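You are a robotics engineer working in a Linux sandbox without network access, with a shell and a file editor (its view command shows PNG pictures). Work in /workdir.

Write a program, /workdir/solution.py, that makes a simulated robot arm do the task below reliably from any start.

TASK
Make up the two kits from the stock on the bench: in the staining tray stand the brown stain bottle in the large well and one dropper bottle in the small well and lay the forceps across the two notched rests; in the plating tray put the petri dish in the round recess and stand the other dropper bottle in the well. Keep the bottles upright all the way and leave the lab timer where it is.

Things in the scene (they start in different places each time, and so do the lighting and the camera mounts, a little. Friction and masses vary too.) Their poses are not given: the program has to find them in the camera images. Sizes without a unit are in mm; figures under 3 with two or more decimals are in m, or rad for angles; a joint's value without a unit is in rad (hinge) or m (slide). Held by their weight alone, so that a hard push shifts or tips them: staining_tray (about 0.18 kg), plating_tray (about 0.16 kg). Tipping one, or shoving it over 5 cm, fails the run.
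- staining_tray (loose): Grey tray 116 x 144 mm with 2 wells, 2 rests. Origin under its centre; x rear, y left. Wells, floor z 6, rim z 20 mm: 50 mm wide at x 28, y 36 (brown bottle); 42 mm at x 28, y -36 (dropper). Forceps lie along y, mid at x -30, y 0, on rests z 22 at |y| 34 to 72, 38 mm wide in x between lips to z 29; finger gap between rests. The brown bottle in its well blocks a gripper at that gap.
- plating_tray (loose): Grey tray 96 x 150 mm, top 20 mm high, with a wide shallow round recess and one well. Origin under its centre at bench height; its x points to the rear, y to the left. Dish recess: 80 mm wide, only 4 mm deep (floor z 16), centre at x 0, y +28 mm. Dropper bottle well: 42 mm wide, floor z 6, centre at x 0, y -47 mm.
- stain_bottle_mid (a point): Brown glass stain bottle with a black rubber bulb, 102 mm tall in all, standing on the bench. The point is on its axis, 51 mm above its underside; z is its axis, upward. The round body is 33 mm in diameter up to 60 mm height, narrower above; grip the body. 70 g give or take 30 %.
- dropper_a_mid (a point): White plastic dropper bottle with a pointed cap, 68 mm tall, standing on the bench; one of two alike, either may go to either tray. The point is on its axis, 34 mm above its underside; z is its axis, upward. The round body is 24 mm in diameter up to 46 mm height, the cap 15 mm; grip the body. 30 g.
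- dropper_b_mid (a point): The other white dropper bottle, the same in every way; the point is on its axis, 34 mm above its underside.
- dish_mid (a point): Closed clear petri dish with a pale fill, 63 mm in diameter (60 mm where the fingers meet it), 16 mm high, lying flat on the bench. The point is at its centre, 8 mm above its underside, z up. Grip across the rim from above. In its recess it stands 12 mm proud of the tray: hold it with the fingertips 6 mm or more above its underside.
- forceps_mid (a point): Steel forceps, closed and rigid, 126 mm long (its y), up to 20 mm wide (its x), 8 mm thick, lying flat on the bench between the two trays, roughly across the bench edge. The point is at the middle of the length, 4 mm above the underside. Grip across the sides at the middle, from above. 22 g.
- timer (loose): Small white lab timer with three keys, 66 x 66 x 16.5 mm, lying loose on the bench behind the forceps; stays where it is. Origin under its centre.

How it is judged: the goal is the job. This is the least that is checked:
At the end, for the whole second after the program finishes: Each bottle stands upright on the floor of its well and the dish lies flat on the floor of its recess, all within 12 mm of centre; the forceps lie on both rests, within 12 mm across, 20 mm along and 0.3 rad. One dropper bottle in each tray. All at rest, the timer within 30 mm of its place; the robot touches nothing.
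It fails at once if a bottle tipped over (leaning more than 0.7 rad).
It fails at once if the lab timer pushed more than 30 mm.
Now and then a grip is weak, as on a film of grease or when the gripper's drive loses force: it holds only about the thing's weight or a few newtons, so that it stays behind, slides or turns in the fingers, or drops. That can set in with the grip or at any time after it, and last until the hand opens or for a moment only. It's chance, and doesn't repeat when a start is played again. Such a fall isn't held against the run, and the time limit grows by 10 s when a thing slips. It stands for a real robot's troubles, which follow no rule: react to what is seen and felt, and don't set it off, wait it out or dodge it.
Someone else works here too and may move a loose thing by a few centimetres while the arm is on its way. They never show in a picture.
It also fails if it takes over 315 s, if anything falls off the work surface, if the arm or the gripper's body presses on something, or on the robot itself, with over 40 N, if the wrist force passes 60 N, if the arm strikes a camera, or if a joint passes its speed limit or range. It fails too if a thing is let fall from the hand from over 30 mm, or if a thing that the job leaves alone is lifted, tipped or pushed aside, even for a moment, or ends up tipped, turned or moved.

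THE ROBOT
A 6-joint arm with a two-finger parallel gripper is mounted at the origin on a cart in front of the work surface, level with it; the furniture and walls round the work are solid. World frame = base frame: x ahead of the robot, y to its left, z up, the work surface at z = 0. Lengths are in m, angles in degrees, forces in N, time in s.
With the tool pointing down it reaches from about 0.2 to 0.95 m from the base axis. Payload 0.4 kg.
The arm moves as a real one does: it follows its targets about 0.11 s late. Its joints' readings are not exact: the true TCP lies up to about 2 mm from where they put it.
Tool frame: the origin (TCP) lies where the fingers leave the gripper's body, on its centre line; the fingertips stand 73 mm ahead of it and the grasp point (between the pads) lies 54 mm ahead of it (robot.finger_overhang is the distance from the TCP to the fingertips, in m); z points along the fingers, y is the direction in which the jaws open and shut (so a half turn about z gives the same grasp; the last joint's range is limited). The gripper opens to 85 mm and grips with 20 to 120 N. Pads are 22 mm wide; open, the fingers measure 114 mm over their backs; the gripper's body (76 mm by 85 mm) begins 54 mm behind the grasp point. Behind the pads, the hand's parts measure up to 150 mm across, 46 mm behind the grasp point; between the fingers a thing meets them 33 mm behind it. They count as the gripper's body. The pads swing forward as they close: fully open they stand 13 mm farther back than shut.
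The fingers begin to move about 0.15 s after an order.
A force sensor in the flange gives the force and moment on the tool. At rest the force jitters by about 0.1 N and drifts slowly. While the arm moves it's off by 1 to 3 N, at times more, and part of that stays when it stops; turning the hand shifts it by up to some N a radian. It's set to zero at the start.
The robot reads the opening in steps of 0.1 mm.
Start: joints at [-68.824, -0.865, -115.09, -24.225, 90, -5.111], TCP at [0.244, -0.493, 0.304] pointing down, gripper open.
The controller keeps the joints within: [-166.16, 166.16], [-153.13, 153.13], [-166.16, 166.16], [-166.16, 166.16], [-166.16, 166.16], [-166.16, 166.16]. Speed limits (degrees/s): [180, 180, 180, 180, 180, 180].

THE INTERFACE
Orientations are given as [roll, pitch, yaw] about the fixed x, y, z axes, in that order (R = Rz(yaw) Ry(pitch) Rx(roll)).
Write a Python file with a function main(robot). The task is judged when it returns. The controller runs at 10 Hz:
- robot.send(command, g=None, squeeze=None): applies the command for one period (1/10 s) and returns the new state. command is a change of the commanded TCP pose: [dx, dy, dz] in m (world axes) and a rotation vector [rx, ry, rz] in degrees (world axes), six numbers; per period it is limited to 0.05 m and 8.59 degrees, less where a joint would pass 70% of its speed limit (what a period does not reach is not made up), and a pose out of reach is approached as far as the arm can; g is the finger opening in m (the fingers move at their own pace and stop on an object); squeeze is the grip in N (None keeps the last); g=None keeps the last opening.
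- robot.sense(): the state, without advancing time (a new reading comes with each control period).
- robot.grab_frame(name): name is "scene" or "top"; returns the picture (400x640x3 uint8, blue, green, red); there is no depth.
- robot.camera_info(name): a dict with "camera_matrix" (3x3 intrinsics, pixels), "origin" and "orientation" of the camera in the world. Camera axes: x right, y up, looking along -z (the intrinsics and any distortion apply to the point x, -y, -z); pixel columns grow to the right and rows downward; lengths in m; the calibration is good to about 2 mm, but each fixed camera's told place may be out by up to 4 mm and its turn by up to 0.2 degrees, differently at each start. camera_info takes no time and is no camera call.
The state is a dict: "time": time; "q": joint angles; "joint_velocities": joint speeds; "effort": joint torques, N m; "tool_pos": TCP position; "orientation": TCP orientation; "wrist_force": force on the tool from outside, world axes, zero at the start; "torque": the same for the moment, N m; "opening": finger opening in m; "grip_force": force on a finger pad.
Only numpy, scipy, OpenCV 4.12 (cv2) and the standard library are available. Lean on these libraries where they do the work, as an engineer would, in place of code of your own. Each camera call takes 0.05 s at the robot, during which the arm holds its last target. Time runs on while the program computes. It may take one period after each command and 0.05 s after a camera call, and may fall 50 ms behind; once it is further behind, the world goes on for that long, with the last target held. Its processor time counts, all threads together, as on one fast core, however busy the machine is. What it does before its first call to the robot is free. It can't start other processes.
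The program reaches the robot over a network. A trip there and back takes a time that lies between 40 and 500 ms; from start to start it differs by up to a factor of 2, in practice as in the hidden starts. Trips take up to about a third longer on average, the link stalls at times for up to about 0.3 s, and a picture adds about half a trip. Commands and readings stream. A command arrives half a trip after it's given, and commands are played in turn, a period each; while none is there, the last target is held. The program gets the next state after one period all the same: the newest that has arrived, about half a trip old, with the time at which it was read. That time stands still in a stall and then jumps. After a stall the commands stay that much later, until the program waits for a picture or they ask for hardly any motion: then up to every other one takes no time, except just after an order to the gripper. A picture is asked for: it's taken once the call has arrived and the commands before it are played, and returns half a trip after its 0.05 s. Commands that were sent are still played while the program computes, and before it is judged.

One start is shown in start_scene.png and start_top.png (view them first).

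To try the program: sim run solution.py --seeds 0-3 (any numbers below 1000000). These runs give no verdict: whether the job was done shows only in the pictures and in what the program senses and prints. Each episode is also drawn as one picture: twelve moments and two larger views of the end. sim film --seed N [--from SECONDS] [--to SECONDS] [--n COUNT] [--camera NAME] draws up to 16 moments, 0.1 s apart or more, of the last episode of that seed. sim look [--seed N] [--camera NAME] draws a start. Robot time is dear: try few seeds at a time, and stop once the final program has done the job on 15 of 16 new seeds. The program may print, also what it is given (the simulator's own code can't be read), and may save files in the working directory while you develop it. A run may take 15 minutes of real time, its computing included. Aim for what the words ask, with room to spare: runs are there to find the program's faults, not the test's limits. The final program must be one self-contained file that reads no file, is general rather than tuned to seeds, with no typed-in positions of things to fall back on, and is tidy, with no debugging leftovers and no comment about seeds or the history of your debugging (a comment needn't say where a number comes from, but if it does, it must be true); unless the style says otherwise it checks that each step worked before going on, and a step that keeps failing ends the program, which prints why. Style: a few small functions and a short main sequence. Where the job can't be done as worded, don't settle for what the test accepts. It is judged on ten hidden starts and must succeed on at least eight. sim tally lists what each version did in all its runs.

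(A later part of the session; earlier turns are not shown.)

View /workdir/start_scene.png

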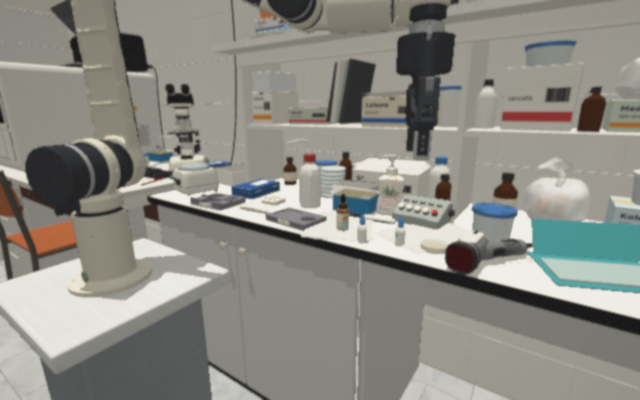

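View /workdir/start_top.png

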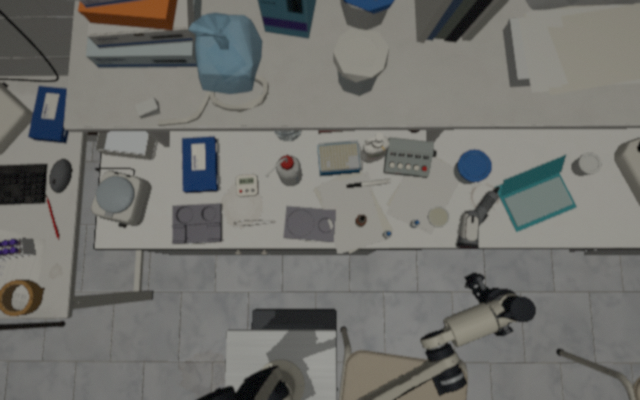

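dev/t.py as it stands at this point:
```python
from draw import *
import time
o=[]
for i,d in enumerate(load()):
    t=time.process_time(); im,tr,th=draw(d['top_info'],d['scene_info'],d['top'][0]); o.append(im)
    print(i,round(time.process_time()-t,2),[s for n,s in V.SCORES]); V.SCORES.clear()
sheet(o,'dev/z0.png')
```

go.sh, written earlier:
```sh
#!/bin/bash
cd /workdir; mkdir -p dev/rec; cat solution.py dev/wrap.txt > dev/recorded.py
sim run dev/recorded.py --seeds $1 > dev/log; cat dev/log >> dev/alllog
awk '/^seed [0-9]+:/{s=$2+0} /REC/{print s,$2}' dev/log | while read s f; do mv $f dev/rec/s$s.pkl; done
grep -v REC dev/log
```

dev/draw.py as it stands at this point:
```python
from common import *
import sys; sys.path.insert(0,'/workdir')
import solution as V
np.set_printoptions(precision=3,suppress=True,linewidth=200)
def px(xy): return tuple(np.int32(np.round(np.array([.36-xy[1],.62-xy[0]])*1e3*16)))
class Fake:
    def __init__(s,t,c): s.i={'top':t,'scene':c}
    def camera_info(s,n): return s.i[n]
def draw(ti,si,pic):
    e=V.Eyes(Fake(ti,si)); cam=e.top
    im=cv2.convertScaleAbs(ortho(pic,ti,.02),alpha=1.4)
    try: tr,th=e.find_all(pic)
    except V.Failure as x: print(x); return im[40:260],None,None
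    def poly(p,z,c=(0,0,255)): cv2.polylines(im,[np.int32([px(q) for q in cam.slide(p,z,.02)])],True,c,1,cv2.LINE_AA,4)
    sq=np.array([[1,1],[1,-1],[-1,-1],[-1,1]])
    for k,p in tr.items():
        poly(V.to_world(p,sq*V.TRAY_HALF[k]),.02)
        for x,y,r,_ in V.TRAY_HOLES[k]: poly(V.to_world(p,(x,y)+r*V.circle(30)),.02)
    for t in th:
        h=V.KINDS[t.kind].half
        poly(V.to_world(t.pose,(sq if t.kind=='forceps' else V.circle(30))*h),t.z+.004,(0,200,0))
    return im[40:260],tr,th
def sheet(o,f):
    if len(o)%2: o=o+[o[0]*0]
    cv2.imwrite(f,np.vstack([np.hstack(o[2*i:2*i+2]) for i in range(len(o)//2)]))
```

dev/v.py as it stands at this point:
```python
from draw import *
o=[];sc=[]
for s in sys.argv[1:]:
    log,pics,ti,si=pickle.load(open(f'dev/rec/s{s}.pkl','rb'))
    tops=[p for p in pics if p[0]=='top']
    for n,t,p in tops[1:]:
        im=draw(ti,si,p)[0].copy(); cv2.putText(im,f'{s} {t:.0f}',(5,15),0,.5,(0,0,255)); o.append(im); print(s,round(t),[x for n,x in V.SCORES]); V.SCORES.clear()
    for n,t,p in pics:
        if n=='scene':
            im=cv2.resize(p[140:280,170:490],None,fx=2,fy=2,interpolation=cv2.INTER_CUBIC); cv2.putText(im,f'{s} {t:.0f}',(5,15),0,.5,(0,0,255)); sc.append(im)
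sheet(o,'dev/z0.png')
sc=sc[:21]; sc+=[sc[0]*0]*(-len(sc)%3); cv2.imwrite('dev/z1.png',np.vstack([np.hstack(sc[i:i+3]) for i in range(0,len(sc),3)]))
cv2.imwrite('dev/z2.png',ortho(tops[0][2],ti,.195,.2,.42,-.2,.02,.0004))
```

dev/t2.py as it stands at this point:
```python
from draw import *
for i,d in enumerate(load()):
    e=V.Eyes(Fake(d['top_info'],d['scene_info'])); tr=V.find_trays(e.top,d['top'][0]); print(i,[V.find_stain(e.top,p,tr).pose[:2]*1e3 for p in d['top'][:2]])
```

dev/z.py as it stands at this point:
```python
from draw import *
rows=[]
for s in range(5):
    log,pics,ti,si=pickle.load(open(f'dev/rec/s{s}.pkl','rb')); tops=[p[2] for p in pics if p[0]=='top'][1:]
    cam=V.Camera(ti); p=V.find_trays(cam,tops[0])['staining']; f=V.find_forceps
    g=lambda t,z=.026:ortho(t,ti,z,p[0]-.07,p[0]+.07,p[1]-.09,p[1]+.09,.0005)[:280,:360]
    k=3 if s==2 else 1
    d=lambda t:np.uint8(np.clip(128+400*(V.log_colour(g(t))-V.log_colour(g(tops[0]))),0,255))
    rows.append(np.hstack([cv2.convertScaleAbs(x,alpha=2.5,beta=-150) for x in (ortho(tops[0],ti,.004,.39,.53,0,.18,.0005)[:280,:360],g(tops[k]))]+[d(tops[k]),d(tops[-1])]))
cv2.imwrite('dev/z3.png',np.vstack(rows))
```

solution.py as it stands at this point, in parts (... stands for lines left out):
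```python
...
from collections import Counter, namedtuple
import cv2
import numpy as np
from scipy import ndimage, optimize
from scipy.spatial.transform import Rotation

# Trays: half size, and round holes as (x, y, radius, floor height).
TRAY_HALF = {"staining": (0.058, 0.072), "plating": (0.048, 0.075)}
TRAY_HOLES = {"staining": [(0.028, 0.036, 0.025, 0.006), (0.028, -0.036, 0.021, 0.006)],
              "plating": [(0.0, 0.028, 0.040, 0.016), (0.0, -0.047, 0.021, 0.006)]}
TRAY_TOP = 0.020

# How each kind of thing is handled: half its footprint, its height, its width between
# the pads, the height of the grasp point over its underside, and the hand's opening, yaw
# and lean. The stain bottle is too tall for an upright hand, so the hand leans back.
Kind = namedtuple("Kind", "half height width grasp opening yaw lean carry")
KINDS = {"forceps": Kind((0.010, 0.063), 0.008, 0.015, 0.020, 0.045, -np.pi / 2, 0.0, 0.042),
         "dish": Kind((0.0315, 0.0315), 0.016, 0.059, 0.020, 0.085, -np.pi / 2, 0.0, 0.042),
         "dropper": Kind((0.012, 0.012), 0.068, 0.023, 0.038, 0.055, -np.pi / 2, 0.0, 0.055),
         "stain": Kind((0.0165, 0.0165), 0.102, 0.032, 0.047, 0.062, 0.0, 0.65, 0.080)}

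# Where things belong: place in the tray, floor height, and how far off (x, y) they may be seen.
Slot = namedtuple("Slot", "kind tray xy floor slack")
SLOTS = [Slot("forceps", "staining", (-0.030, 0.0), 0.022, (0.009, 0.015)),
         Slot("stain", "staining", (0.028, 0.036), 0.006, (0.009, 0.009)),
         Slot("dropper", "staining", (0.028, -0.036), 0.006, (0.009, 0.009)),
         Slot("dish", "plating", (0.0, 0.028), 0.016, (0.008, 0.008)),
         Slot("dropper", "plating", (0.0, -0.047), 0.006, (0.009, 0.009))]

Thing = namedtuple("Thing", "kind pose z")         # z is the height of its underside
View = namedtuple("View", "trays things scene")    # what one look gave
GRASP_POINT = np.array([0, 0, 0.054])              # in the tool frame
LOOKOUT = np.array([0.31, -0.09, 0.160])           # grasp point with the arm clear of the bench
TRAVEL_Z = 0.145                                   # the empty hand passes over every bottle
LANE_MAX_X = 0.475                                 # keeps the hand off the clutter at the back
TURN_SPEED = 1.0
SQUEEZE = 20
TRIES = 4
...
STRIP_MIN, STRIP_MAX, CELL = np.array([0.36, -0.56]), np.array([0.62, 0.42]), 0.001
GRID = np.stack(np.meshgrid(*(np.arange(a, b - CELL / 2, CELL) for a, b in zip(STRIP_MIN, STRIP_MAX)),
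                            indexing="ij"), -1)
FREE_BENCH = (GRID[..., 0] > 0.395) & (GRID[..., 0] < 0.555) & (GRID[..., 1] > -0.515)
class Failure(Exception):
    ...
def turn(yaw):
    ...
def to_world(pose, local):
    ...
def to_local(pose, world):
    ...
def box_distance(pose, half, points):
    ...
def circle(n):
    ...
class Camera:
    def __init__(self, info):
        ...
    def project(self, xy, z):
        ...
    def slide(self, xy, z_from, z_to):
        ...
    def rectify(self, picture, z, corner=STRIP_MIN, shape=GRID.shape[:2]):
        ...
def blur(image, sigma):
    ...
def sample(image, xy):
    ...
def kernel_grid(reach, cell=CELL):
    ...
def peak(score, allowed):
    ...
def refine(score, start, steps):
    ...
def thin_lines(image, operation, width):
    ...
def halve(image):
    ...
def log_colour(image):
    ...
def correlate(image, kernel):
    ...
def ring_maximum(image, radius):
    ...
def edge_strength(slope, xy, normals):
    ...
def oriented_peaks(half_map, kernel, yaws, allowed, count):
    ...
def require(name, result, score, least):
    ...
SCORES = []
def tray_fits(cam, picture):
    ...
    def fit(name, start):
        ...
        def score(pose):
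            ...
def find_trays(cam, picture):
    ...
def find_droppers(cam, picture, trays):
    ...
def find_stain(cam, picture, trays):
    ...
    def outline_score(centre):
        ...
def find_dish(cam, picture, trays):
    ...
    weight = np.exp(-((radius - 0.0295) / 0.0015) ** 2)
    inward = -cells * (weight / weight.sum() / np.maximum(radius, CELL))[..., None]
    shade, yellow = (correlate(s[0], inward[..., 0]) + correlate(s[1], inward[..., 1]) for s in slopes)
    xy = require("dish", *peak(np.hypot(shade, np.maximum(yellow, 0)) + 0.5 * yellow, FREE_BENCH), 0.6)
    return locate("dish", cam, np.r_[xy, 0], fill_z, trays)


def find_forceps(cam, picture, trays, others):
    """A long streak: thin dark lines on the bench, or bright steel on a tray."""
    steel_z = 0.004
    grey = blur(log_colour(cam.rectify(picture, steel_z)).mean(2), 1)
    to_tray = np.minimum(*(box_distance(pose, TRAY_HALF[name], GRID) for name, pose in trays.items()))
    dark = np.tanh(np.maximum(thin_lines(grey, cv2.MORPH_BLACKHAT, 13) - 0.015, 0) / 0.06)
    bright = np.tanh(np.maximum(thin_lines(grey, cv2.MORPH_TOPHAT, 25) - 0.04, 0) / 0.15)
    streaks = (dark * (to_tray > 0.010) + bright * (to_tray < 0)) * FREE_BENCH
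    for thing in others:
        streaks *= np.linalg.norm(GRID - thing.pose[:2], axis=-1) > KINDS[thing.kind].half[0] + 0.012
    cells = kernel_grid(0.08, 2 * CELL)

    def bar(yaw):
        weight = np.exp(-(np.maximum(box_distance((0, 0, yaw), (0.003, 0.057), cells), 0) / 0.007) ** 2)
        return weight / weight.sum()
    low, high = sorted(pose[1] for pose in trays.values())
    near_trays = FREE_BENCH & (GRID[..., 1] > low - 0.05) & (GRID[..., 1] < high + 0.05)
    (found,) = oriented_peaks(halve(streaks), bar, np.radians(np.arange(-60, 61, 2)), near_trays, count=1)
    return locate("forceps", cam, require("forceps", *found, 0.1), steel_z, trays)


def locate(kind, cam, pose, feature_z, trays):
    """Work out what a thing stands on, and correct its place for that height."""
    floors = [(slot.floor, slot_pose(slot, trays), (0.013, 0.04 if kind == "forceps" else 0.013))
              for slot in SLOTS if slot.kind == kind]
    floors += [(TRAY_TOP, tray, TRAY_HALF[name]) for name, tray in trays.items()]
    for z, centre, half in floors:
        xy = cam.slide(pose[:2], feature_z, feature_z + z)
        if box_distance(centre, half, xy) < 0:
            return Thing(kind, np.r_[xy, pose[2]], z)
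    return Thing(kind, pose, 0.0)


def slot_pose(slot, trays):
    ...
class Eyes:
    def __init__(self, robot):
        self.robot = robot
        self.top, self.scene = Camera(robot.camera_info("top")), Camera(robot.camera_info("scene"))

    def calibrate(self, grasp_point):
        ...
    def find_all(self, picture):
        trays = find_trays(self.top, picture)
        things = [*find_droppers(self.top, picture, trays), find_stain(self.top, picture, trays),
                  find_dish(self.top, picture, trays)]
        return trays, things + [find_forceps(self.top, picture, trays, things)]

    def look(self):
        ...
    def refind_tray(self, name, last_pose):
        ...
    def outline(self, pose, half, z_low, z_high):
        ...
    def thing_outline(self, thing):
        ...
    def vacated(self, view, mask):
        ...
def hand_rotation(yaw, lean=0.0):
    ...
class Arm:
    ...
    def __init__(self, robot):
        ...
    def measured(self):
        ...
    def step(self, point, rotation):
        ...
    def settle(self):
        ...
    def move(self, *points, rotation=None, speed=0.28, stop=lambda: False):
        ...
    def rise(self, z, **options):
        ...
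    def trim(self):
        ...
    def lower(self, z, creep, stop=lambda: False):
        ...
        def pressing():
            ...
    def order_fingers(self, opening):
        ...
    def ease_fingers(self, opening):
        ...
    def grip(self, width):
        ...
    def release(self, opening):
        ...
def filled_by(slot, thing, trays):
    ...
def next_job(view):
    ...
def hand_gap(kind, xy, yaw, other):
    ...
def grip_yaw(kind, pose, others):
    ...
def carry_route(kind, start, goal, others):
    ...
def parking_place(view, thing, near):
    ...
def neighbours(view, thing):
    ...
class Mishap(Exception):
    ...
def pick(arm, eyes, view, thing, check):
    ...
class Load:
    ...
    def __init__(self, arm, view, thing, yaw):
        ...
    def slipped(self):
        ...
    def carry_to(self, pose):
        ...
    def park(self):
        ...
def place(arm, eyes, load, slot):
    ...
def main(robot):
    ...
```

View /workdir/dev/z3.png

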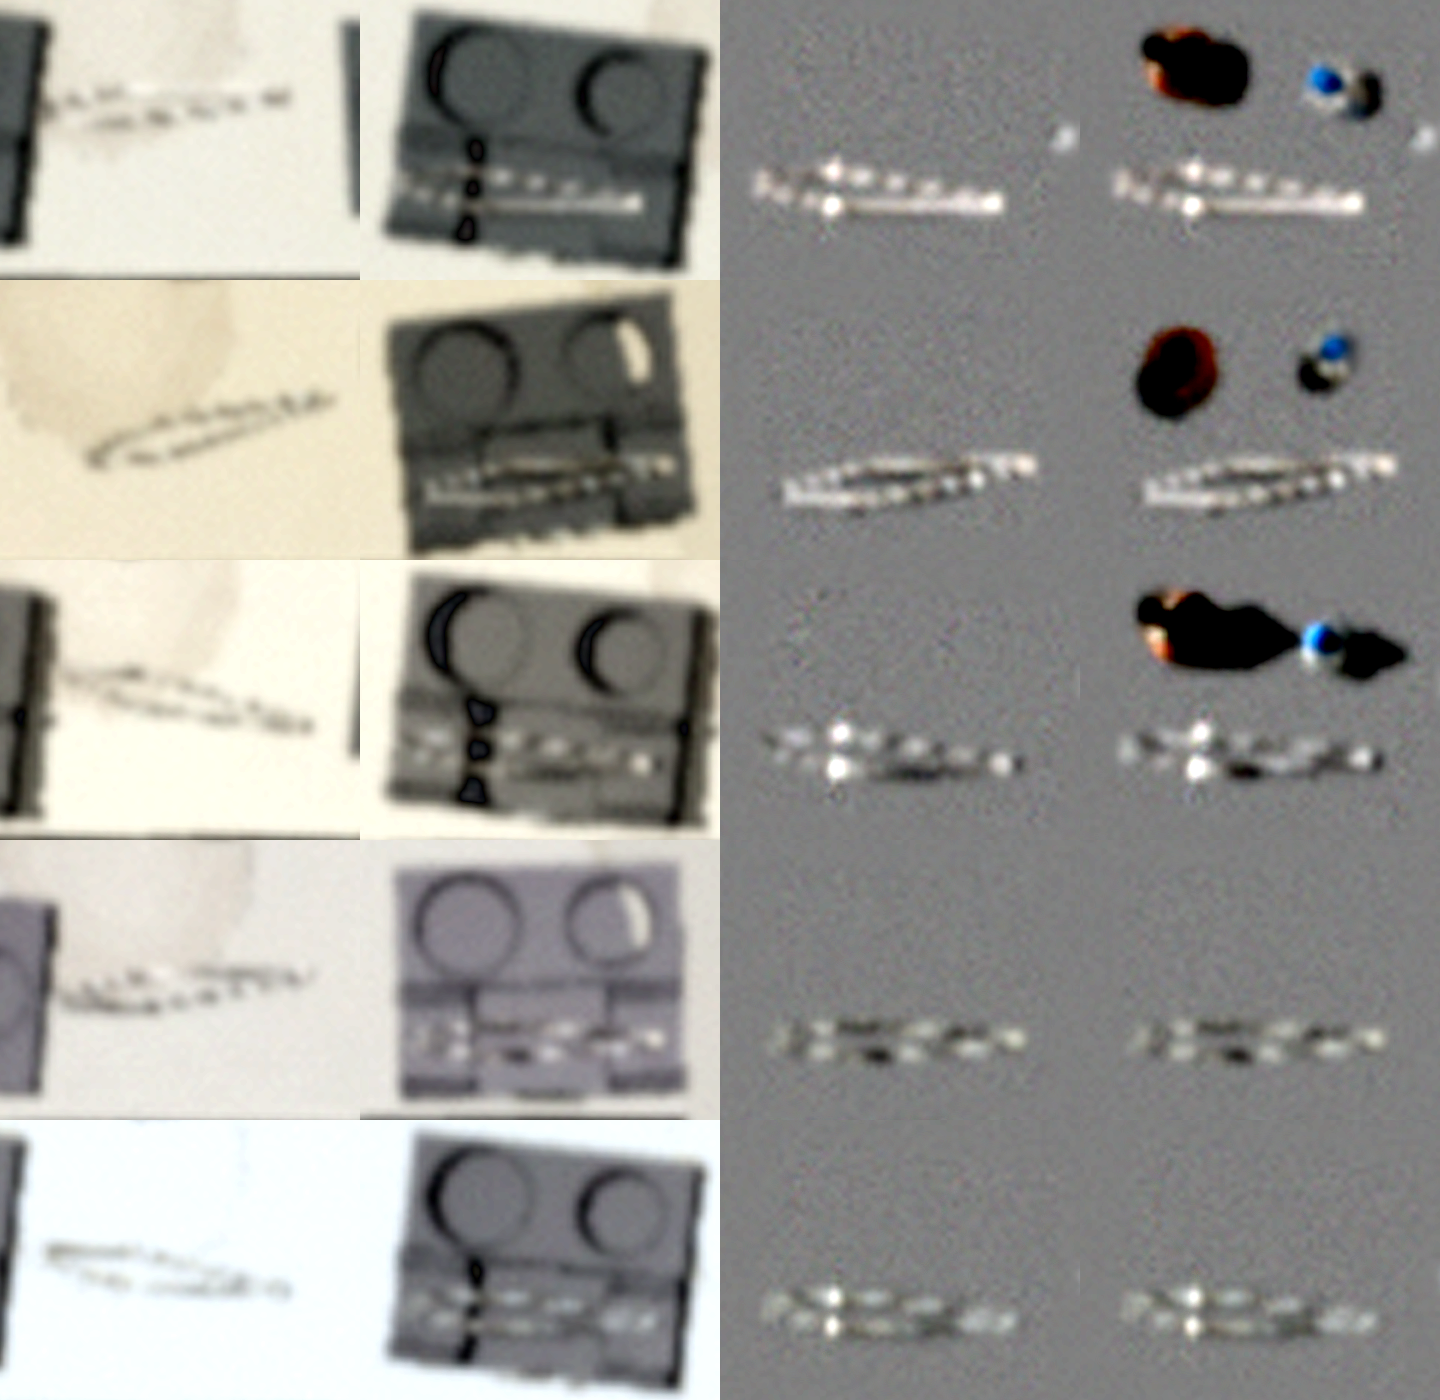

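```bash
cd /workdir; python3 - <<'E'
s=open('solution.py').read()
i=s.index('def find_forceps('); j=s.index('def locate(')
s=s[:i]+'''def forceps_marks(cam, picture, trays, first):
    """Map of what could be steel: thin dark lines on the bench, thin changes on the trays."""
    colour = blur(log_colour(cam.rectify(picture, STEEL_Z)), 1)
    grey, (first_picture, first_trays) = colour.mean(2), first
    marks = np.tanh(np.maximum(thin_lines(grey, cv2.MORPH_BLACKHAT, 13) - 0.015, 0) / 0.06)
    red_key, _ = peak(blur(colour[..., 2] - colour[..., 1], 2) - ring_maximum(colour[..., 2] - grey, 0.012),
                      between(trays, -0.07) & (GRID[..., 0] > 0.48))
    marks *= FREE_BENCH & (box_distance(np.r_[red_key + (0.017, -0.018), 0], (0.05, 0.05), GRID) > 0)
    empty = blur(log_colour(cam.rectify(first_picture, STEEL_Z)), 1).mean(2)
    for name, pose in trays.items():
        distance = box_distance(pose, TRAY_HALF[name], GRID)
        source = np.float32((to_world(first_trays[name], to_local(pose, GRID)) - STRIP_MIN) / CELL)
        change = grey - cv2.remap(empty, source[..., 1], source[..., 0], cv2.INTER_LINEAR)
        broad = (cv2.medianBlur(np.uint8(np.clip(128 + 200 * change, 0, 255)), 25) - 128.0) / 200
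        on_tray = np.tanh(np.maximum(np.abs(change - broad) - 0.02, 0) / 0.04)
        marks = marks * (distance > 0.010) + on_tray * (distance < 0)
    return marks


def find_forceps(cam, picture, trays, first, others):
    """The two thin arms, searched for on and between the trays."""
    marks = forceps_marks(cam, picture, trays, first)
    for thing in others:
        marks *= np.linalg.norm(GRID - thing.pose[:2], axis=-1) > KINDS[thing.kind].half[0] + 0.012
    cells = kernel_grid(0.07, 2 * CELL)

    def arms(yaw):
        across, along = np.moveaxis(cells @ turn(yaw), -1, 0)
        spread = np.interp(along, [-0.063, 0, 0.025, 0.063], [0, 0.007, 0.0085, 0.002])
        weight = np.exp(-((np.abs(across) - spread) / 0.004) ** 2) * (np.abs(along) < 0.063)
        return weight / weight.sum()
    (found,) = oriented_peaks(halve(marks), arms, np.radians(np.arange(-60, 61, 2)),
                              FREE_BENCH & between(trays, 0.05), count=1)
    return locate("forceps", cam, require("forceps", *found, 0.12), STEEL_Z, trays)


def between(trays, margin):
    low, high = sorted(pose[1] for pose in trays.values())
    return (GRID[..., 1] > low - margin) & (GRID[..., 1] < high + margin)


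'''+s[j:]
s=s.replace("TRAY_TOP = 0.020\n","TRAY_TOP = 0.020\nSTEEL_Z = 0.004\n")
s=s.replace('''        return trays, things + [find_forceps(self.top, picture, trays, things)]''','''        self.first = self.first or (picture, trays)
        return trays, things + [find_forceps(self.top, picture, trays, self.first, things)]''')
s=s.replace('''        self.robot = robot
        self.top,''','''        self.robot = robot
        self.first = None    # the top picture and tray poses while the trays were empty
        self.top,''')
open('solution.py','w').write(s)
s=open('dev/draw.py').read()
s=s.replace("def draw(ti,si,pic):\n    e=V.Eyes(Fake(ti,si)); cam","def draw(ti,si,pic,e=None):\n    e=e or V.Eyes(Fake(ti,si)); cam")
open('dev/draw.py','w').write(s)
s=open('dev/v.py').read()
s=s.replace("    for n,t,p in tops[1:]:","    e=V.Eyes(Fake(ti,si))\n    for n,t,p in tops[1:]:").replace("im=draw(ti,si,p)[0].copy();","im,tr,th=draw(ti,si,p,e); im=im.copy(); print(th and np.r_[1e3*V.to_local(V.slot_pose(V.SLOTS[0],tr),th[-1].pose[:2]),th[-1].pose[2]-tr['staining'][2]].round(2),end=' ');")
open('dev/v.py','w').write(s)
E
python3 dev/t.py; cp dev/z0.png dev/z3.png; python3 dev/v.py 0 1 2 3 4; sim film --seed 1 --from 39 --to 46 --n 4 --camera scene
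```

View /workdir/dev/z3.png

```text
0 1.18 [0.91, 0.97, 0.43, 0.4, 1.47, 0.9, 0.41]
1 1.12 [0.97, 0.9, 0.5, 0.47, 1.24, 1.04, 0.23]
2 1.13 [0.86, 0.9, 0.51, 0.5, 0.91, 0.9, 0.34]
3 1.07 [0.75, 0.84, 0.49, 0.48, 1.38, 0.96, 0.33]
4 1.06 [0.97, 0.78, 0.45, 0.43, 1.24, 1.19, 0.3]
5 1.07 [0.78, 0.9, 0.39, 0.37, 1.61, 1.2, 0.26]
6 1.0 [0.88, 0.65, 0.32, 0.32, 0.9, 1.16, 0.3]
7 1.03 [0.98, 1.01, 0.48, 0.46, 1.36, 1.07, 0.34]
8 1.07 [0.87, 0.66, 0.36, 0.32, 1.5, 1.2, 0.31]
9 1.12 [0.77, 0.85, 0.44, 0.42, 1.51, 1.16, 0.36]
10 1.08 [0.89, 0.72, 0.41, 0.36, 1.01, 0.96, 0.28]
11 1.15 [0.83, 0.82, 0.5, 0.48, 1.1, 1.01, 0.51]
12 1.11 [0.88, 1.0, 0.43, 0.42, 1.42, 1.14, 0.34]
13 1.04 [0.84, 0.88, 0.36, 0.33, 0.96, 0.9, 0.29]
14 1.13 [0.91, 0.95, 0.5, 0.47, 1.4, 1.01, 0.38]
15 1.14 [0.88, 0.59, 0.32, 0.31, 1.01, 1.13, 0.27]
[  54.65 -139.13    0.19] 0 7 [0.97, 0.91, 0.5, 0.48, 1.24, 1.04, 0.22]
[2.52 4.04 0.06] 0 34 [0.97, 0.91, 0.5, 0.48, 1.25, 1.04, 0.63]
[2.54 4.03 0.06] 0 59 [0.97, 0.93, 0.49, 0.48, 1.25, 1.13, 0.62]
[2.52 3.68 0.05] 0 90 [0.97, 0.93, 0.48, 0.46, 1.26, 1.13, 0.63]
[2.45 3.74 0.06] 0 127 [0.91, 0.92, 0.47, 0.46, 1.39, 1.12, 0.62]
[2.28 3.67 0.06] 0 156 [0.91, 0.92, 0.47, 0.46, 1.41, 1.13, 0.62]
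[ 46.72 157.15   0.13] 1 7 [0.91, 0.97, 0.44, 0.41, 1.52, 0.9, 0.41]
[ 0.64 -0.64  0.02] 1 33 [0.91, 0.97, 0.44, 0.4, 1.46, 0.9, 0.62]
[ 0.9  -0.62  0.02] 1 64 [0.85, 0.97, 0.45, 0.41, 1.01, 0.9, 0.61]
[ 0.94 -0.6   0.02] 1 97 [0.85, 0.99, 0.44, 0.41, 0.99, 1.17, 0.61]
[ 0.8  -0.63  0.02] 1 131 [0.85, 0.97, 0.47, 0.41, 1.02, 1.16, 0.61]
[ 0.77 -0.56  0.02] 1 162 [0.84, 0.96, 0.48, 0.38, 1.01, 1.17, 0.61]
[  42.19 -153.14   -0.1 ] 2 7 [0.86, 0.9, 0.51, 0.49, 0.93, 0.9, 0.33]
[  42.06 -153.16   -0.1 ] 2 22 [0.86, 0.9, 0.52, 0.49, 0.93, 0.89, 0.33]
[  42.26 -153.11   -0.1 ] 2 36 [0.86, 0.9, 0.53, 0.5, 0.92, 0.9, 0.33]
[ 0.93 -4.24  0.  ] 2 62 [0.86, 0.9, 0.52, 0.49, 0.93, 0.89, 0.57]
[ 2.05 -3.11  0.01] 2 93 [0.84, 0.91, 0.57, 0.52, 0.9, 0.89, 0.57]
[2.32 2.75 0.08] 2 108 [0.83, 0.9, 0.55, 0.52, 0.92, 0.9, 0.61]
[2.25 2.75 0.08] 2 135 [0.83, 0.94, 0.56, 0.51, 0.94, 1.04, 0.61]
[2.34 2.77 0.08] 2 164 [0.83, 0.95, 0.56, 0.48, 0.94, 1.04, 0.62]
[2.42 2.89 0.08] 2 200 [0.78, 0.94, 0.55, 0.48, 1.09, 1.04, 0.62]
[ 34.84 174.02   0.08] 3 7 [0.76, 0.85, 0.48, 0.48, 1.39, 0.96, 0.35]
[-0.64 -0.38 -0.02] 3 32 [0.76, 0.85, 0.48, 0.48, 1.36, 0.97, 0.52]
[-0.69 -0.42 -0.02] 3 46 [0.76, 0.85, 0.48, 0.47, 1.38, 0.97, 0.51]
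[-0.66  0.75 -0.02] 3 58 [0.75, 0.85, 0.48, 0.48, 1.38, 0.96, 0.51]
[-0.7  -0.39 -0.02] 3 72 [0.76, 0.85, 0.48, 0.47, 1.38, 0.97, 0.51]
[  29.65 -150.15   -0.03] 4 7 [0.97, 0.78, 0.46, 0.44, 1.24, 1.19, 0.29]
[2.77 2.06 0.04] 4 32 [0.97, 0.79, 0.45, 0.43, 1.25, 1.19, 0.5]
[2.77 2.1  0.04] 4 46 [0.97, 0.78, 0.45, 0.43, 1.25, 1.19, 0.5]
[2.92 2.02 0.04] 4 59 [0.97, 0.79, 0.45, 0.43, 1.24, 1.19, 0.5]
[2.91 1.98 0.04] 4 72 [0.97, 0.79, 0.45, 0.43, 1.25, 1.19, 0.5]
picture: /workdir/pics/part_0_1.png
```

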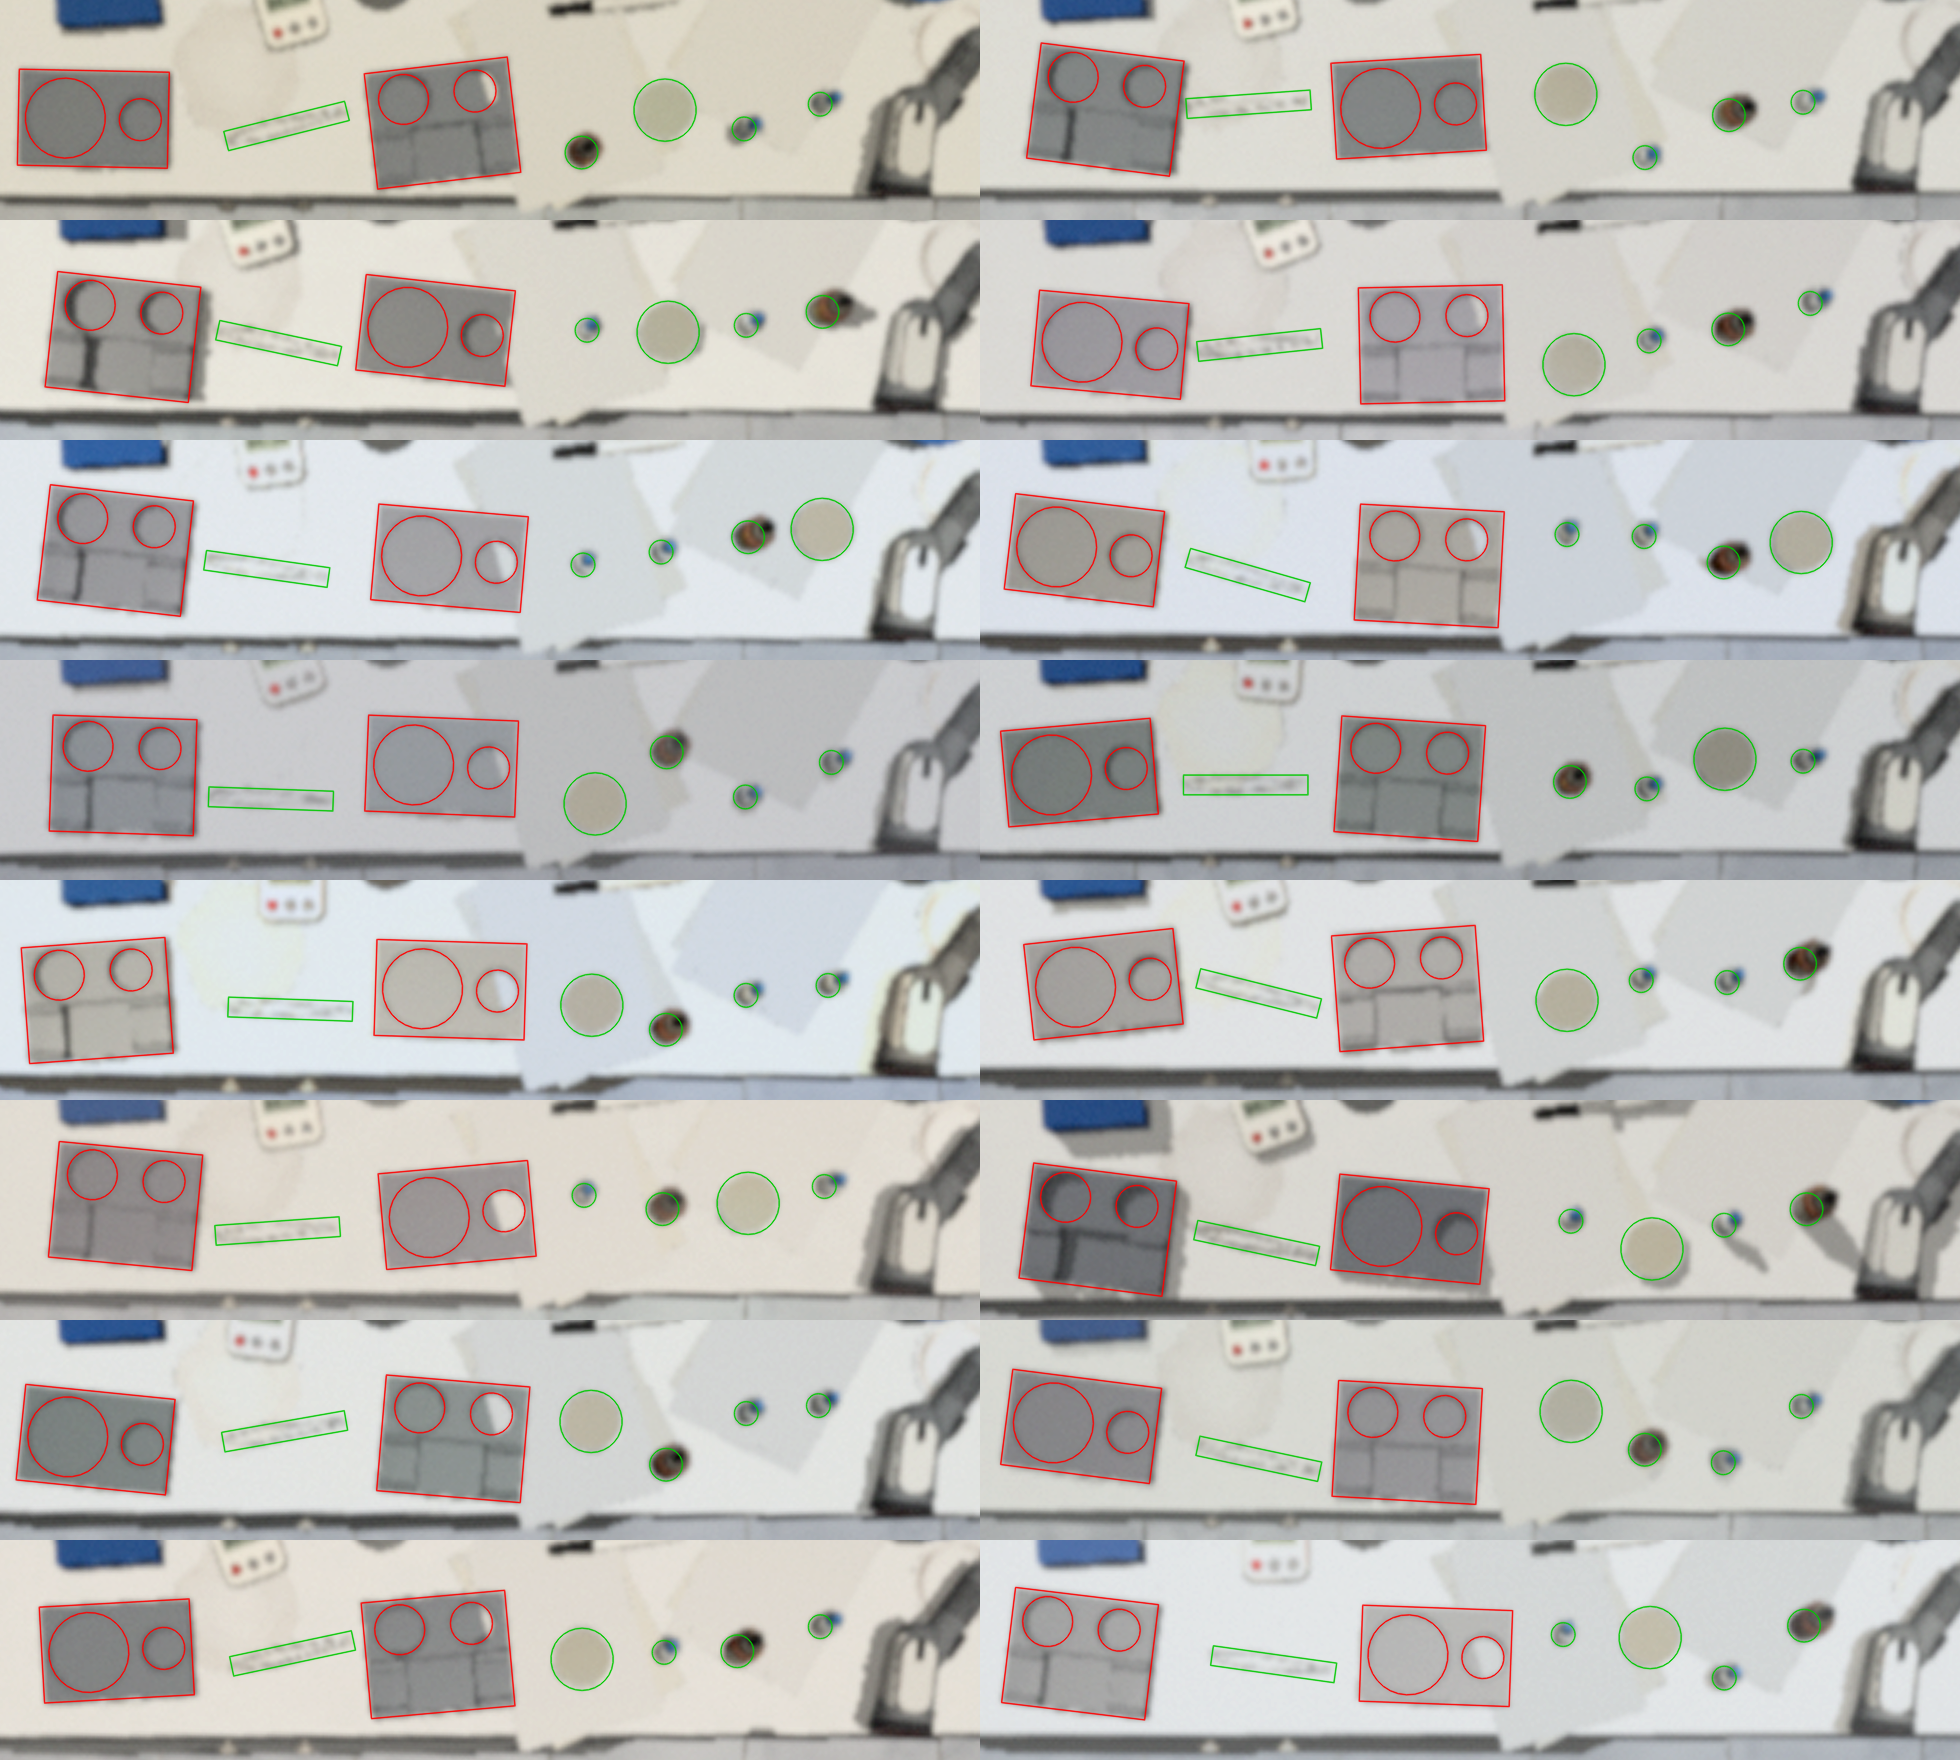

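```bash
cd /workdir; python3 - <<'E'
s=open('solution.py').read()
s=s.replace('''    red_key, _ = peak(blur(colour[..., 2] - colour[..., 1], 2) - ring_maximum(colour[..., 2] - grey, 0.012),
                      between(trays, -0.07) & (GRID[..., 0] > 0.48))
    marks *= FREE_BENCH & (box_distance(np.r_[red_key + (0.017, -0.018), 0], (0.05, 0.05), GRID) > 0)
''','''    marks *= FREE_BENCH & (box_distance(find_timer(colour, trays), (0.05, 0.05), GRID) > 0)
''')
s=s.replace('''def forceps_marks(''','''def find_timer(colour, trays):
    """Roughly where the timer is, from the red key at its front left."""
    red = blur(colour[..., 2] - colour[..., 1], 2)
    key, _ = peak(red - ring_maximum(red, 0.012), between(trays, -0.06) & (GRID[..., 0] > 0.48))
    return np.r_[key + (0.017, -0.018), 0]


def forceps_marks(''')
open('solution.py','w').write(s)
E
cat > dev/t2.py <<'E'
from draw import *
for i,d in enumerate(load()):
    e=V.Eyes(Fake(d['top_info'],d['scene_info'])); p=d['top'][0]; tr=V.find_trays(e.top,p); print(V.find_timer(V.blur(V.log_colour(e.top.rectify(p,.004)),1),tr)[:2],end='')
for s in (1,2):
    log,pics,ti,si=pickle.load(open(f'dev/rec/s{s}.pkl','rb'))
    print(); t=0
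    for st in log:
        if st['time']>t+.9 and 35<st['time']<62 and s==1: t=st['time']; print(t,st['tool_pos'],round(st['opening'],4),round(st['grip_force'],1),st['wrist_force'].round(1),st['q'].round(0))
    q=np.array([x['q'] for x in log]); print(q.min(0),q.max(0))
E
python3 dev/t2.py; python3 -c "
import cv2; im=cv2.imread('pics/part_0_1.png'); print(im.shape)"
```

View /workdir/pics/part_0_1.png

```text
[0.567 0.067][0.577 0.077][0.569 0.101][0.566 0.056][0.567 0.092][0.575 0.06 ][0.571 0.07 ][0.577 0.077][0.575 0.072][0.573 0.088][0.566 0.073][0.563 0.068][0.579 0.105][0.57  0.088][0.57  0.109][0.575 0.068]
35.0167 [ 0.316 -0.096  0.213] 0.0619 0.0 [-2.5 -1.8  0.9] [ -25.  -32. -152.  -32.   90.   59.]
36.0167 [ 0.363 -0.167  0.198] 0.0619 0.0 [-1.   2.2  1.5] [ -34.   -6. -153.  -80.   97.    3.]
37.0167 [ 0.398 -0.227  0.187] 0.0619 0.0 [-1.2  5.   3.2] [ -43.   11. -147.  -96.  114.  -37.]
38.0083 [ 0.399 -0.227  0.19 ] 0.0619 0.0 [-1.1  5.3  2.5] [ -43.   10. -147.  -96.  114.  -37.]
39.0083 [ 0.399 -0.227  0.19 ] 0.0619 0.0 [-1.4  5.6  2.8] [ -43.   10. -147.  -96.  114.  -37.]
40.0083 [ 0.399 -0.226  0.167] 0.0619 0.0 [-1.7  5.   2. ] [ -43.   16. -147. -101.  114.  -37.]
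41.0083 [ 0.399 -0.227  0.11 ] 0.0619 0.0 [-0.8  6.2  3.2] [ -43.   30. -145. -114.  114.  -37.]
41.9917 [ 0.399 -0.227  0.094] 0.0619 0.0 [-1.3  5.8  3.2] [ -43.   34. -145. -117.  114.  -37.]
42.9 [ 0.399 -0.227  0.09 ] 0.0619 0.0 [-1.5  5.3  2.7] [ -43.   35. -144. -118.  114.  -37.]
43.8083 [ 0.399 -0.227  0.09 ] 0.0585 0.0 [-1.3  5.2  2.6] [ -43.   35. -144. -118.  114.  -37.]
44.8083 [ 0.399 -0.227  0.09 ] 0.0316 20.3 [-1.1  5.4  2.7] [ -43.   35. -144. -118.  114.  -37.]
45.8083 [ 0.399 -0.227  0.09 ] 0.0316 20.2 [-1.6  5.1  1.5] [ -43.   35. -144. -118.  114.  -37.]
46.8083 [ 0.399 -0.227  0.155] 0.0316 20.2 [-1.2  4.7  1.4] [ -43.   19. -147. -104.  114.  -37.]
47.8083 [ 0.399 -0.227  0.17 ] 0.0316 20.2 [-1.4  5.1  1.9] [ -43.   15. -147. -101.  114.  -37.]
48.8083 [ 0.414 -0.177  0.17 ] 0.0316 20.2 [-1.4  4.8  1.8] [ -36.   16. -148. -106.  111.  -30.]
49.8083 [ 0.444 -0.065  0.169] 0.0316 20.2 [-1.1  4.5  2.7] [ -18.   18. -148. -112.  101.  -14.]
51.5167 [ 0.451 -0.047  0.17 ] 0.0316 20.2 [-1.7  5.   2.8] [ -15.   19. -148. -113.   99.  -12.]
52.5167 [ 0.452 -0.047  0.153] 0.0316 20.2 [-1.3  5.1  2.9] [ -15.   23. -147. -117.   99.  -12.]
53.5167 [ 0.451 -0.047  0.125] 0.0316 20.2 [-1.8  5.4  2.3] [ -15.   30. -146. -123.   99.  -12.]
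54.5167 [ 0.451 -0.047  0.116] 0.0316 20.2 [-1.7  5.5  2.3] [ -15.   33. -146. -125.   99.  -12.]
55.5167 [ 0.451 -0.047  0.106] 0.0316 20.2 [-1.1  5.4  2.4] [ -15.   35. -145. -127.   99.  -12.]
56.5167 [ 0.451 -0.047  0.097] 0.0316 20.2 [-0.9  4.9  2.2] [ -15.   37. -145. -128.   99.  -12.]
57.5167 [ 0.451 -0.047  0.096] 0.0316 20.2 [-1.2  5.3  2.2] [ -15.   37. -145. -128.   99.  -12.]
58.5167 [ 0.452 -0.047  0.096] 0.0499 0.0 [-1.2  5.6  3.2] [ -15.   37. -145. -128.   99.  -12.]
59.5167 [ 0.452 -0.049  0.116] 0.0499 0.0 [-1.   5.4  2.6] [ -15.   33. -146. -125.   99.  -12.]
60.5167 [ 0.45  -0.048  0.188] 0.0499 0.0 [-1.5  4.7  2.5] [ -15.   14. -148. -108.   99.  -11.]
61.5083 [ 0.382 -0.059  0.203] 0.0499 0.0 [0.6 0.4 2. ] [ -15.  -12. -154.  -72.   88.   29.]
[ -68.824  -33.651 -153.9   -128.462   87.359  -36.657] [  26.918   37.446 -103.104  -23.999  114.403  116.936]

[ -68.823  -33.648 -152.196 -113.354   60.913  -49.117] [  33.46    41.361 -112.338  -23.999  119.883  119.796]
(900, 1200, 3)
```

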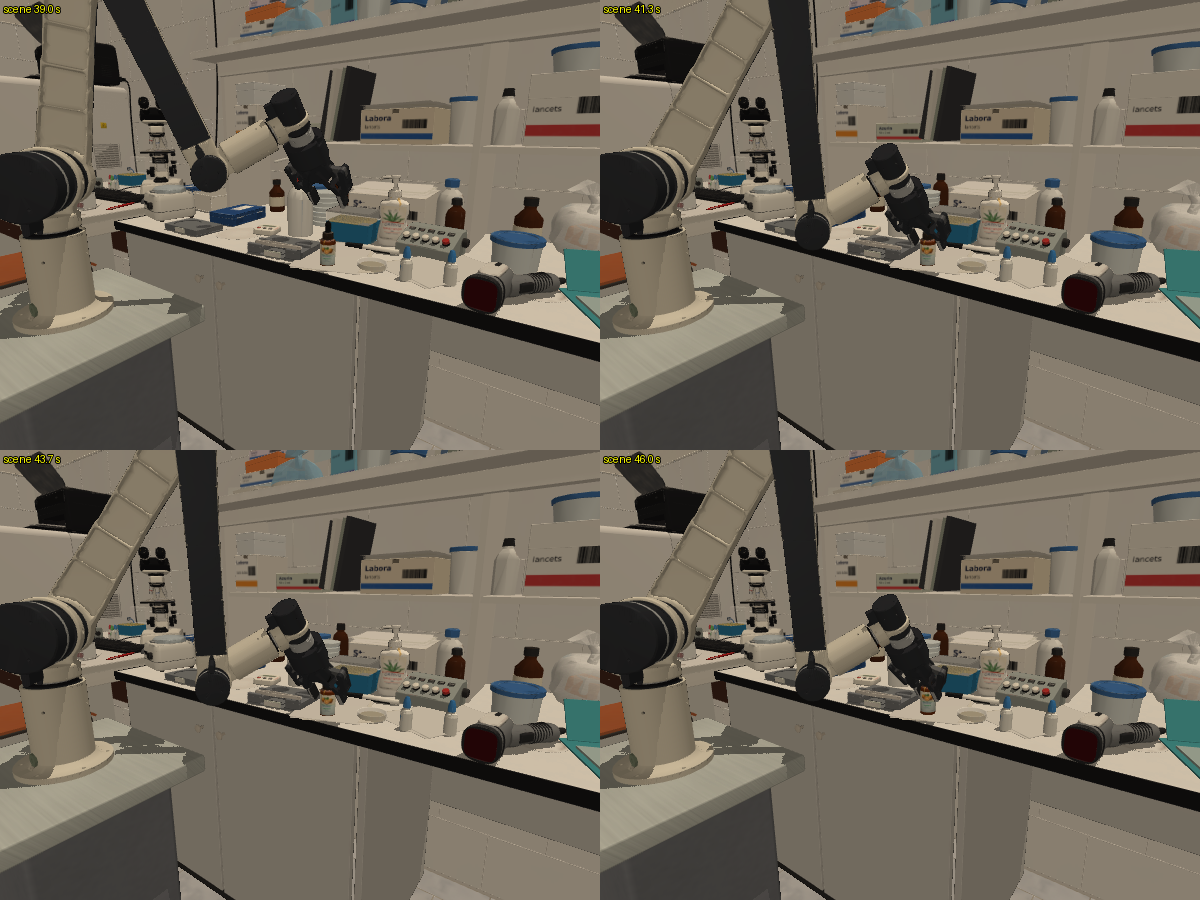

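```bash
cd /workdir; sed -i 's/Slot("stain", "staining", (0.028, 0.036), 0.006, (0.009, 0.009))/Slot("stain", "staining", (0.028, 0.036), 0.006, (0.010, 0.010))/' solution.py; dev/go.sh 5-8; dev/go.sh 9-12
```

```text
seed 5: ran (193.58 s, 6.97 s of it while the program computed)
  peaks (forces smoothed over 0.04 s; joint_speed as a share of its limit): {'wrist_N': 3.27, 'joint_speed': 0.41}
  printed:
    top camera corrected by [0.5 0.5] mm
      4.6 s: forceps at [ 0.448  0.096 -0.244] to the staining tray
     31.9 s: dropper at [ 0.489 -0.227  0.   ] to the plating tray
     62.7 s: dropper at [ 0.487 -0.305  0.   ] to the staining tray
     91.1 s: stain at [ 0.46  -0.386  0.   ] to the staining tray
       vacated 61 1916
       the tray seems to have been moved: stepping aside for a look
       by [ 4.49873534e-05  1.87123114e-05 -1.29536497e-03]
    133.7 s: dish at [ 0.481 -0.464  0.   ] to the plating tray
       SLIP 147.975 0.06 0.44448841363191605 [ 0.481    -0.464     0.020625]
       looking again: it slipped
    155.3 s: dish at [ 0.479 -0.464  0.   ] to the plating tray
    both kits are complete
       forceps staining [-0.9 -0.6]   stain staining [4.2 0.5]   dropper staining [-0.7 -1.2]   dish plating [ 1.3 -2.8]   dropper plating [ 0.6 -2.4]
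seed 6: ran (155.29 s, 5.39 s of it while the program computed)
  peaks (forces smoothed over 0.04 s; joint_speed as a share of its limit): {'wrist_N': 3.5, 'joint_speed': 0.42}
  printed:
    top camera corrected by [-0.  2.] mm
      4.8 s: forceps at [ 0.443  0.094 -0.035] to the staining tray
     31.3 s: dish at [ 0.439 -0.234  0.   ] to the plating tray
     56.9 s: stain at [ 0.49  -0.306  0.   ] to the staining tray
     90.9 s: dropper at [ 0.445 -0.386  0.   ] to the staining tray
    122.6 s: dropper at [ 0.479 -0.473  0.   ] to the plating tray
    both kits are complete
       forceps staining [0.2 1. ]   stain staining [-0.2  0.9]   dropper staining [1.7 1.4]   dish plating [-0.3  0.3]   dropper plating [1.1 0.1]
seed 7: ran (185.14 s, 6.82 s of it while the program computed)
  peaks (forces smoothed over 0.04 s; joint_speed as a share of its limit): {'wrist_N': 5.23, 'joint_speed': 0.44}
  printed:
    top camera corrected by [-0. -0.] mm
      4.8 s: forceps at [0.457 0.098 0.   ] to the staining tray
     31.5 s: stain at [ 0.46  -0.231  0.   ] to the staining tray
     62.2 s: dropper at [ 0.453 -0.309  0.   ] to the plating tray
     95.6 s: dish at [ 0.483 -0.388  0.   ] to the plating tray
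       SLIP 109.9167 0.0588 21.54478132724762 [ 0.483    -0.388     0.023125]
       looking again: it slipped
    117.3 s: dish at [ 0.485 -0.388  0.   ] to the plating tray
    150.7 s: dropper at [ 0.481 -0.467  0.   ] to the staining tray
    both kits are complete
       forceps staining [ 1.6 -2.9]   stain staining [ 2.7 -0. ]   dropper staining [ 1.1 -1.7]   dish plating [-0.4 -2.7]   dropper plating [ 2.4 -0.1]
seed 8: ran (144.85 s, 6.73 s of it while the program computed)
  peaks (forces smoothed over 0.04 s; joint_speed as a share of its limit): {'wrist_N': 15.83, 'joint_speed': 0.41}; upsets: ['stain_bottle was moved 16 mm at 36.6 s']
  printed:
    top camera corrected by [1.  1.5] mm
      4.6 s: forceps at [ 0.454  0.074 -0.035] to the staining tray
     32.5 s: dish at [ 0.458 -0.232  0.   ] to the plating tray
       vacated 365 1998
       looking again: something here has been moved
     41.9 s: dish at [ 0.459 -0.232  0.   ] to the plating tray
       vacated 13 1278
       the tray seems to have been moved: stepping aside for a look
       by [ 8.04482045e-05 -6.97281730e-05  1.22553837e-04]
     77.7 s: stain at [ 0.443 -0.293  0.   ] to the staining tray
    112.0 s: dish at [0.49  0.309 0.   ] to the plating tray
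       contact 10.7 mm early
       looking again: the fingers met something on the way down
    126.8 s: dish at [0.491 0.311 0.   ] to the plating tray
       contact 10.9 mm early
       looking again: the fingers met something on the way down
    stopped: the dish is not in the plating tray after 4 tries
seed 5 drawn, picture: /workdir/pics/film_26_5.png
seed 6 drawn, picture: /workdir/pics/film_26_6.png
seed 7 drawn, picture: /workdir/pics/film_26_7.png
seed 8 drawn, picture: /workdir/pics/film_26_8.png
4 run
seed 9: ran (175.42 s, 6.98 s of it while the program computed)
  peaks (forces smoothed over 0.04 s; joint_speed as a share of its limit): {'wrist_N': 6.69, 'joint_speed': 0.41}; upsets: ['stain_bottle was moved 22 mm at 64.3 s']
  printed:
    top camera corrected by [-5.  -1.5] mm
      4.8 s: forceps at [ 0.464  0.082 -0.244] to the staining tray
     30.7 s: dish at [ 0.456 -0.23   0.   ] to the plating tray
     59.5 s: dropper at [ 0.477 -0.305  0.   ] to the plating tray
     90.1 s: dropper at [ 0.475 -0.391  0.   ] to the staining tray
    118.8 s: stain at [ 0.475 -0.475  0.   ] to the staining tray
       SLIP 133.05 0.031799999999999995 2.587259575375356 [ 0.47459656 -0.47546271  0.04765152]
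       looking again: it slipped
    140.3 s: stain at [ 0.477 -0.476  0.   ] to the staining tray
    both kits are complete
       forceps staining [-5.1  1. ]   stain staining [ 7.1 -2.8]   dropper staining [ 0.1 -1.9]   dish plating [-0.5 -1.5]   dropper plating [ 1.9 -0.2]
seed 10: ran (194.29 s, 7.3 s of it while the program computed)
  peaks (forces smoothed over 0.04 s; joint_speed as a share of its limit): {'wrist_N': 14.75, 'joint_speed': 0.41}
  printed:
    top camera corrected by [-0.  -0.5] mm
      4.7 s: forceps at [0.451 0.085 0.07 ] to the staining tray
     30.9 s: dropper at [ 0.487 -0.225  0.   ] to the staining tray
       SLIP 46.6333 0.0231 23.689853847026825 [ 0.47960796 -0.17236188  0.093     ]
       contact 3.1 mm early
       looking again: it slipped
     62.2 s: dropper at [ 0.484 -0.208  0.   ] to the staining tray
     91.6 s: stain at [ 0.473 -0.305  0.   ] to the staining tray
    124.5 s: dish at [ 0.479 -0.391  0.   ] to the plating tray
       vacated 26 1411
       the tray seems to have been moved: stepping aside for a look
       by [ 5.21764106e-05  9.83132462e-07 -4.81924903e-05]
    161.8 s: dropper at [ 0.496 -0.469  0.   ] to the plating tray
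    both kits are complete
       forceps staining [ 1.5 -3.7]   stain staining [1.8 1. ]   dropper staining [ 1.1 -0.2]   dish plating [ 0.2 -1. ]   dropper plating [-0.4 -1.6]
seed 11: ran (159.92 s, 5.61 s of it while the program computed)
  peaks (forces smoothed over 0.04 s; joint_speed as a share of its limit): {'wrist_N': 7.44, 'joint_speed': 0.43}
  printed:
    top camera corrected by [5.5 2. ] mm
      4.8 s: forceps at [ 0.445  0.089 -0.209] to the staining tray
     32.5 s: dropper at [ 0.466 -0.23   0.   ] to the staining tray
     63.0 s: dish at [ 0.439 -0.312  0.   ] to the plating tray
     90.0 s: dropper at [ 0.463 -0.385  0.   ] to the plating tray
       vacated 5 2403
    119.0 s: stain at [ 0.479 -0.469  0.   ] to the staining tray
       vacated 1 1593
       contact 2.9 mm early
    both kits are complete
       forceps staining [-1.3 -8.9]   stain staining [ 2.7 -1.1]   dropper staining [-0.5 -0.9]   dish plating [ 0.6 -0.5]   dropper plating [-1.4 -1.3]
seed 12: ran (158.05 s, 5.85 s of it while the program computed)
  peaks (forces smoothed over 0.04 s; joint_speed as a share of its limit): {'wrist_N': 3.43, 'joint_speed': 0.45}
  printed:
    top camera corrected by [ 0.5 -2.5] mm
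      4.7 s: forceps at [0.471 0.077 0.175] to the staining tray
     30.6 s: dish at [ 0.482 -0.234  0.   ] to the plating tray
     60.0 s: stain at [ 0.438 -0.31   0.   ] to the staining tray
     91.0 s: dropper at [ 0.49  -0.392  0.   ] to the plating tray
    125.0 s: dropper at [ 0.497 -0.464  0.   ] to the staining tray
    both kits are complete
       forceps staining [0.6 3.5]   stain staining [3.2 0.5]   dropper staining [-0.8 -1.7]   dish plating [ 1.2 -3. ]   dropper plating [ 2.8 -0. ]
seed 9 drawn, picture: /workdir/pics/film_30_9.png
seed 10 drawn, picture: /workdir/pics/film_30_10.png
seed 11 drawn, picture: /workdir/pics/film_30_11.png
seed 12 drawn, picture: /workdir/pics/film_30_12.png
4 run
```

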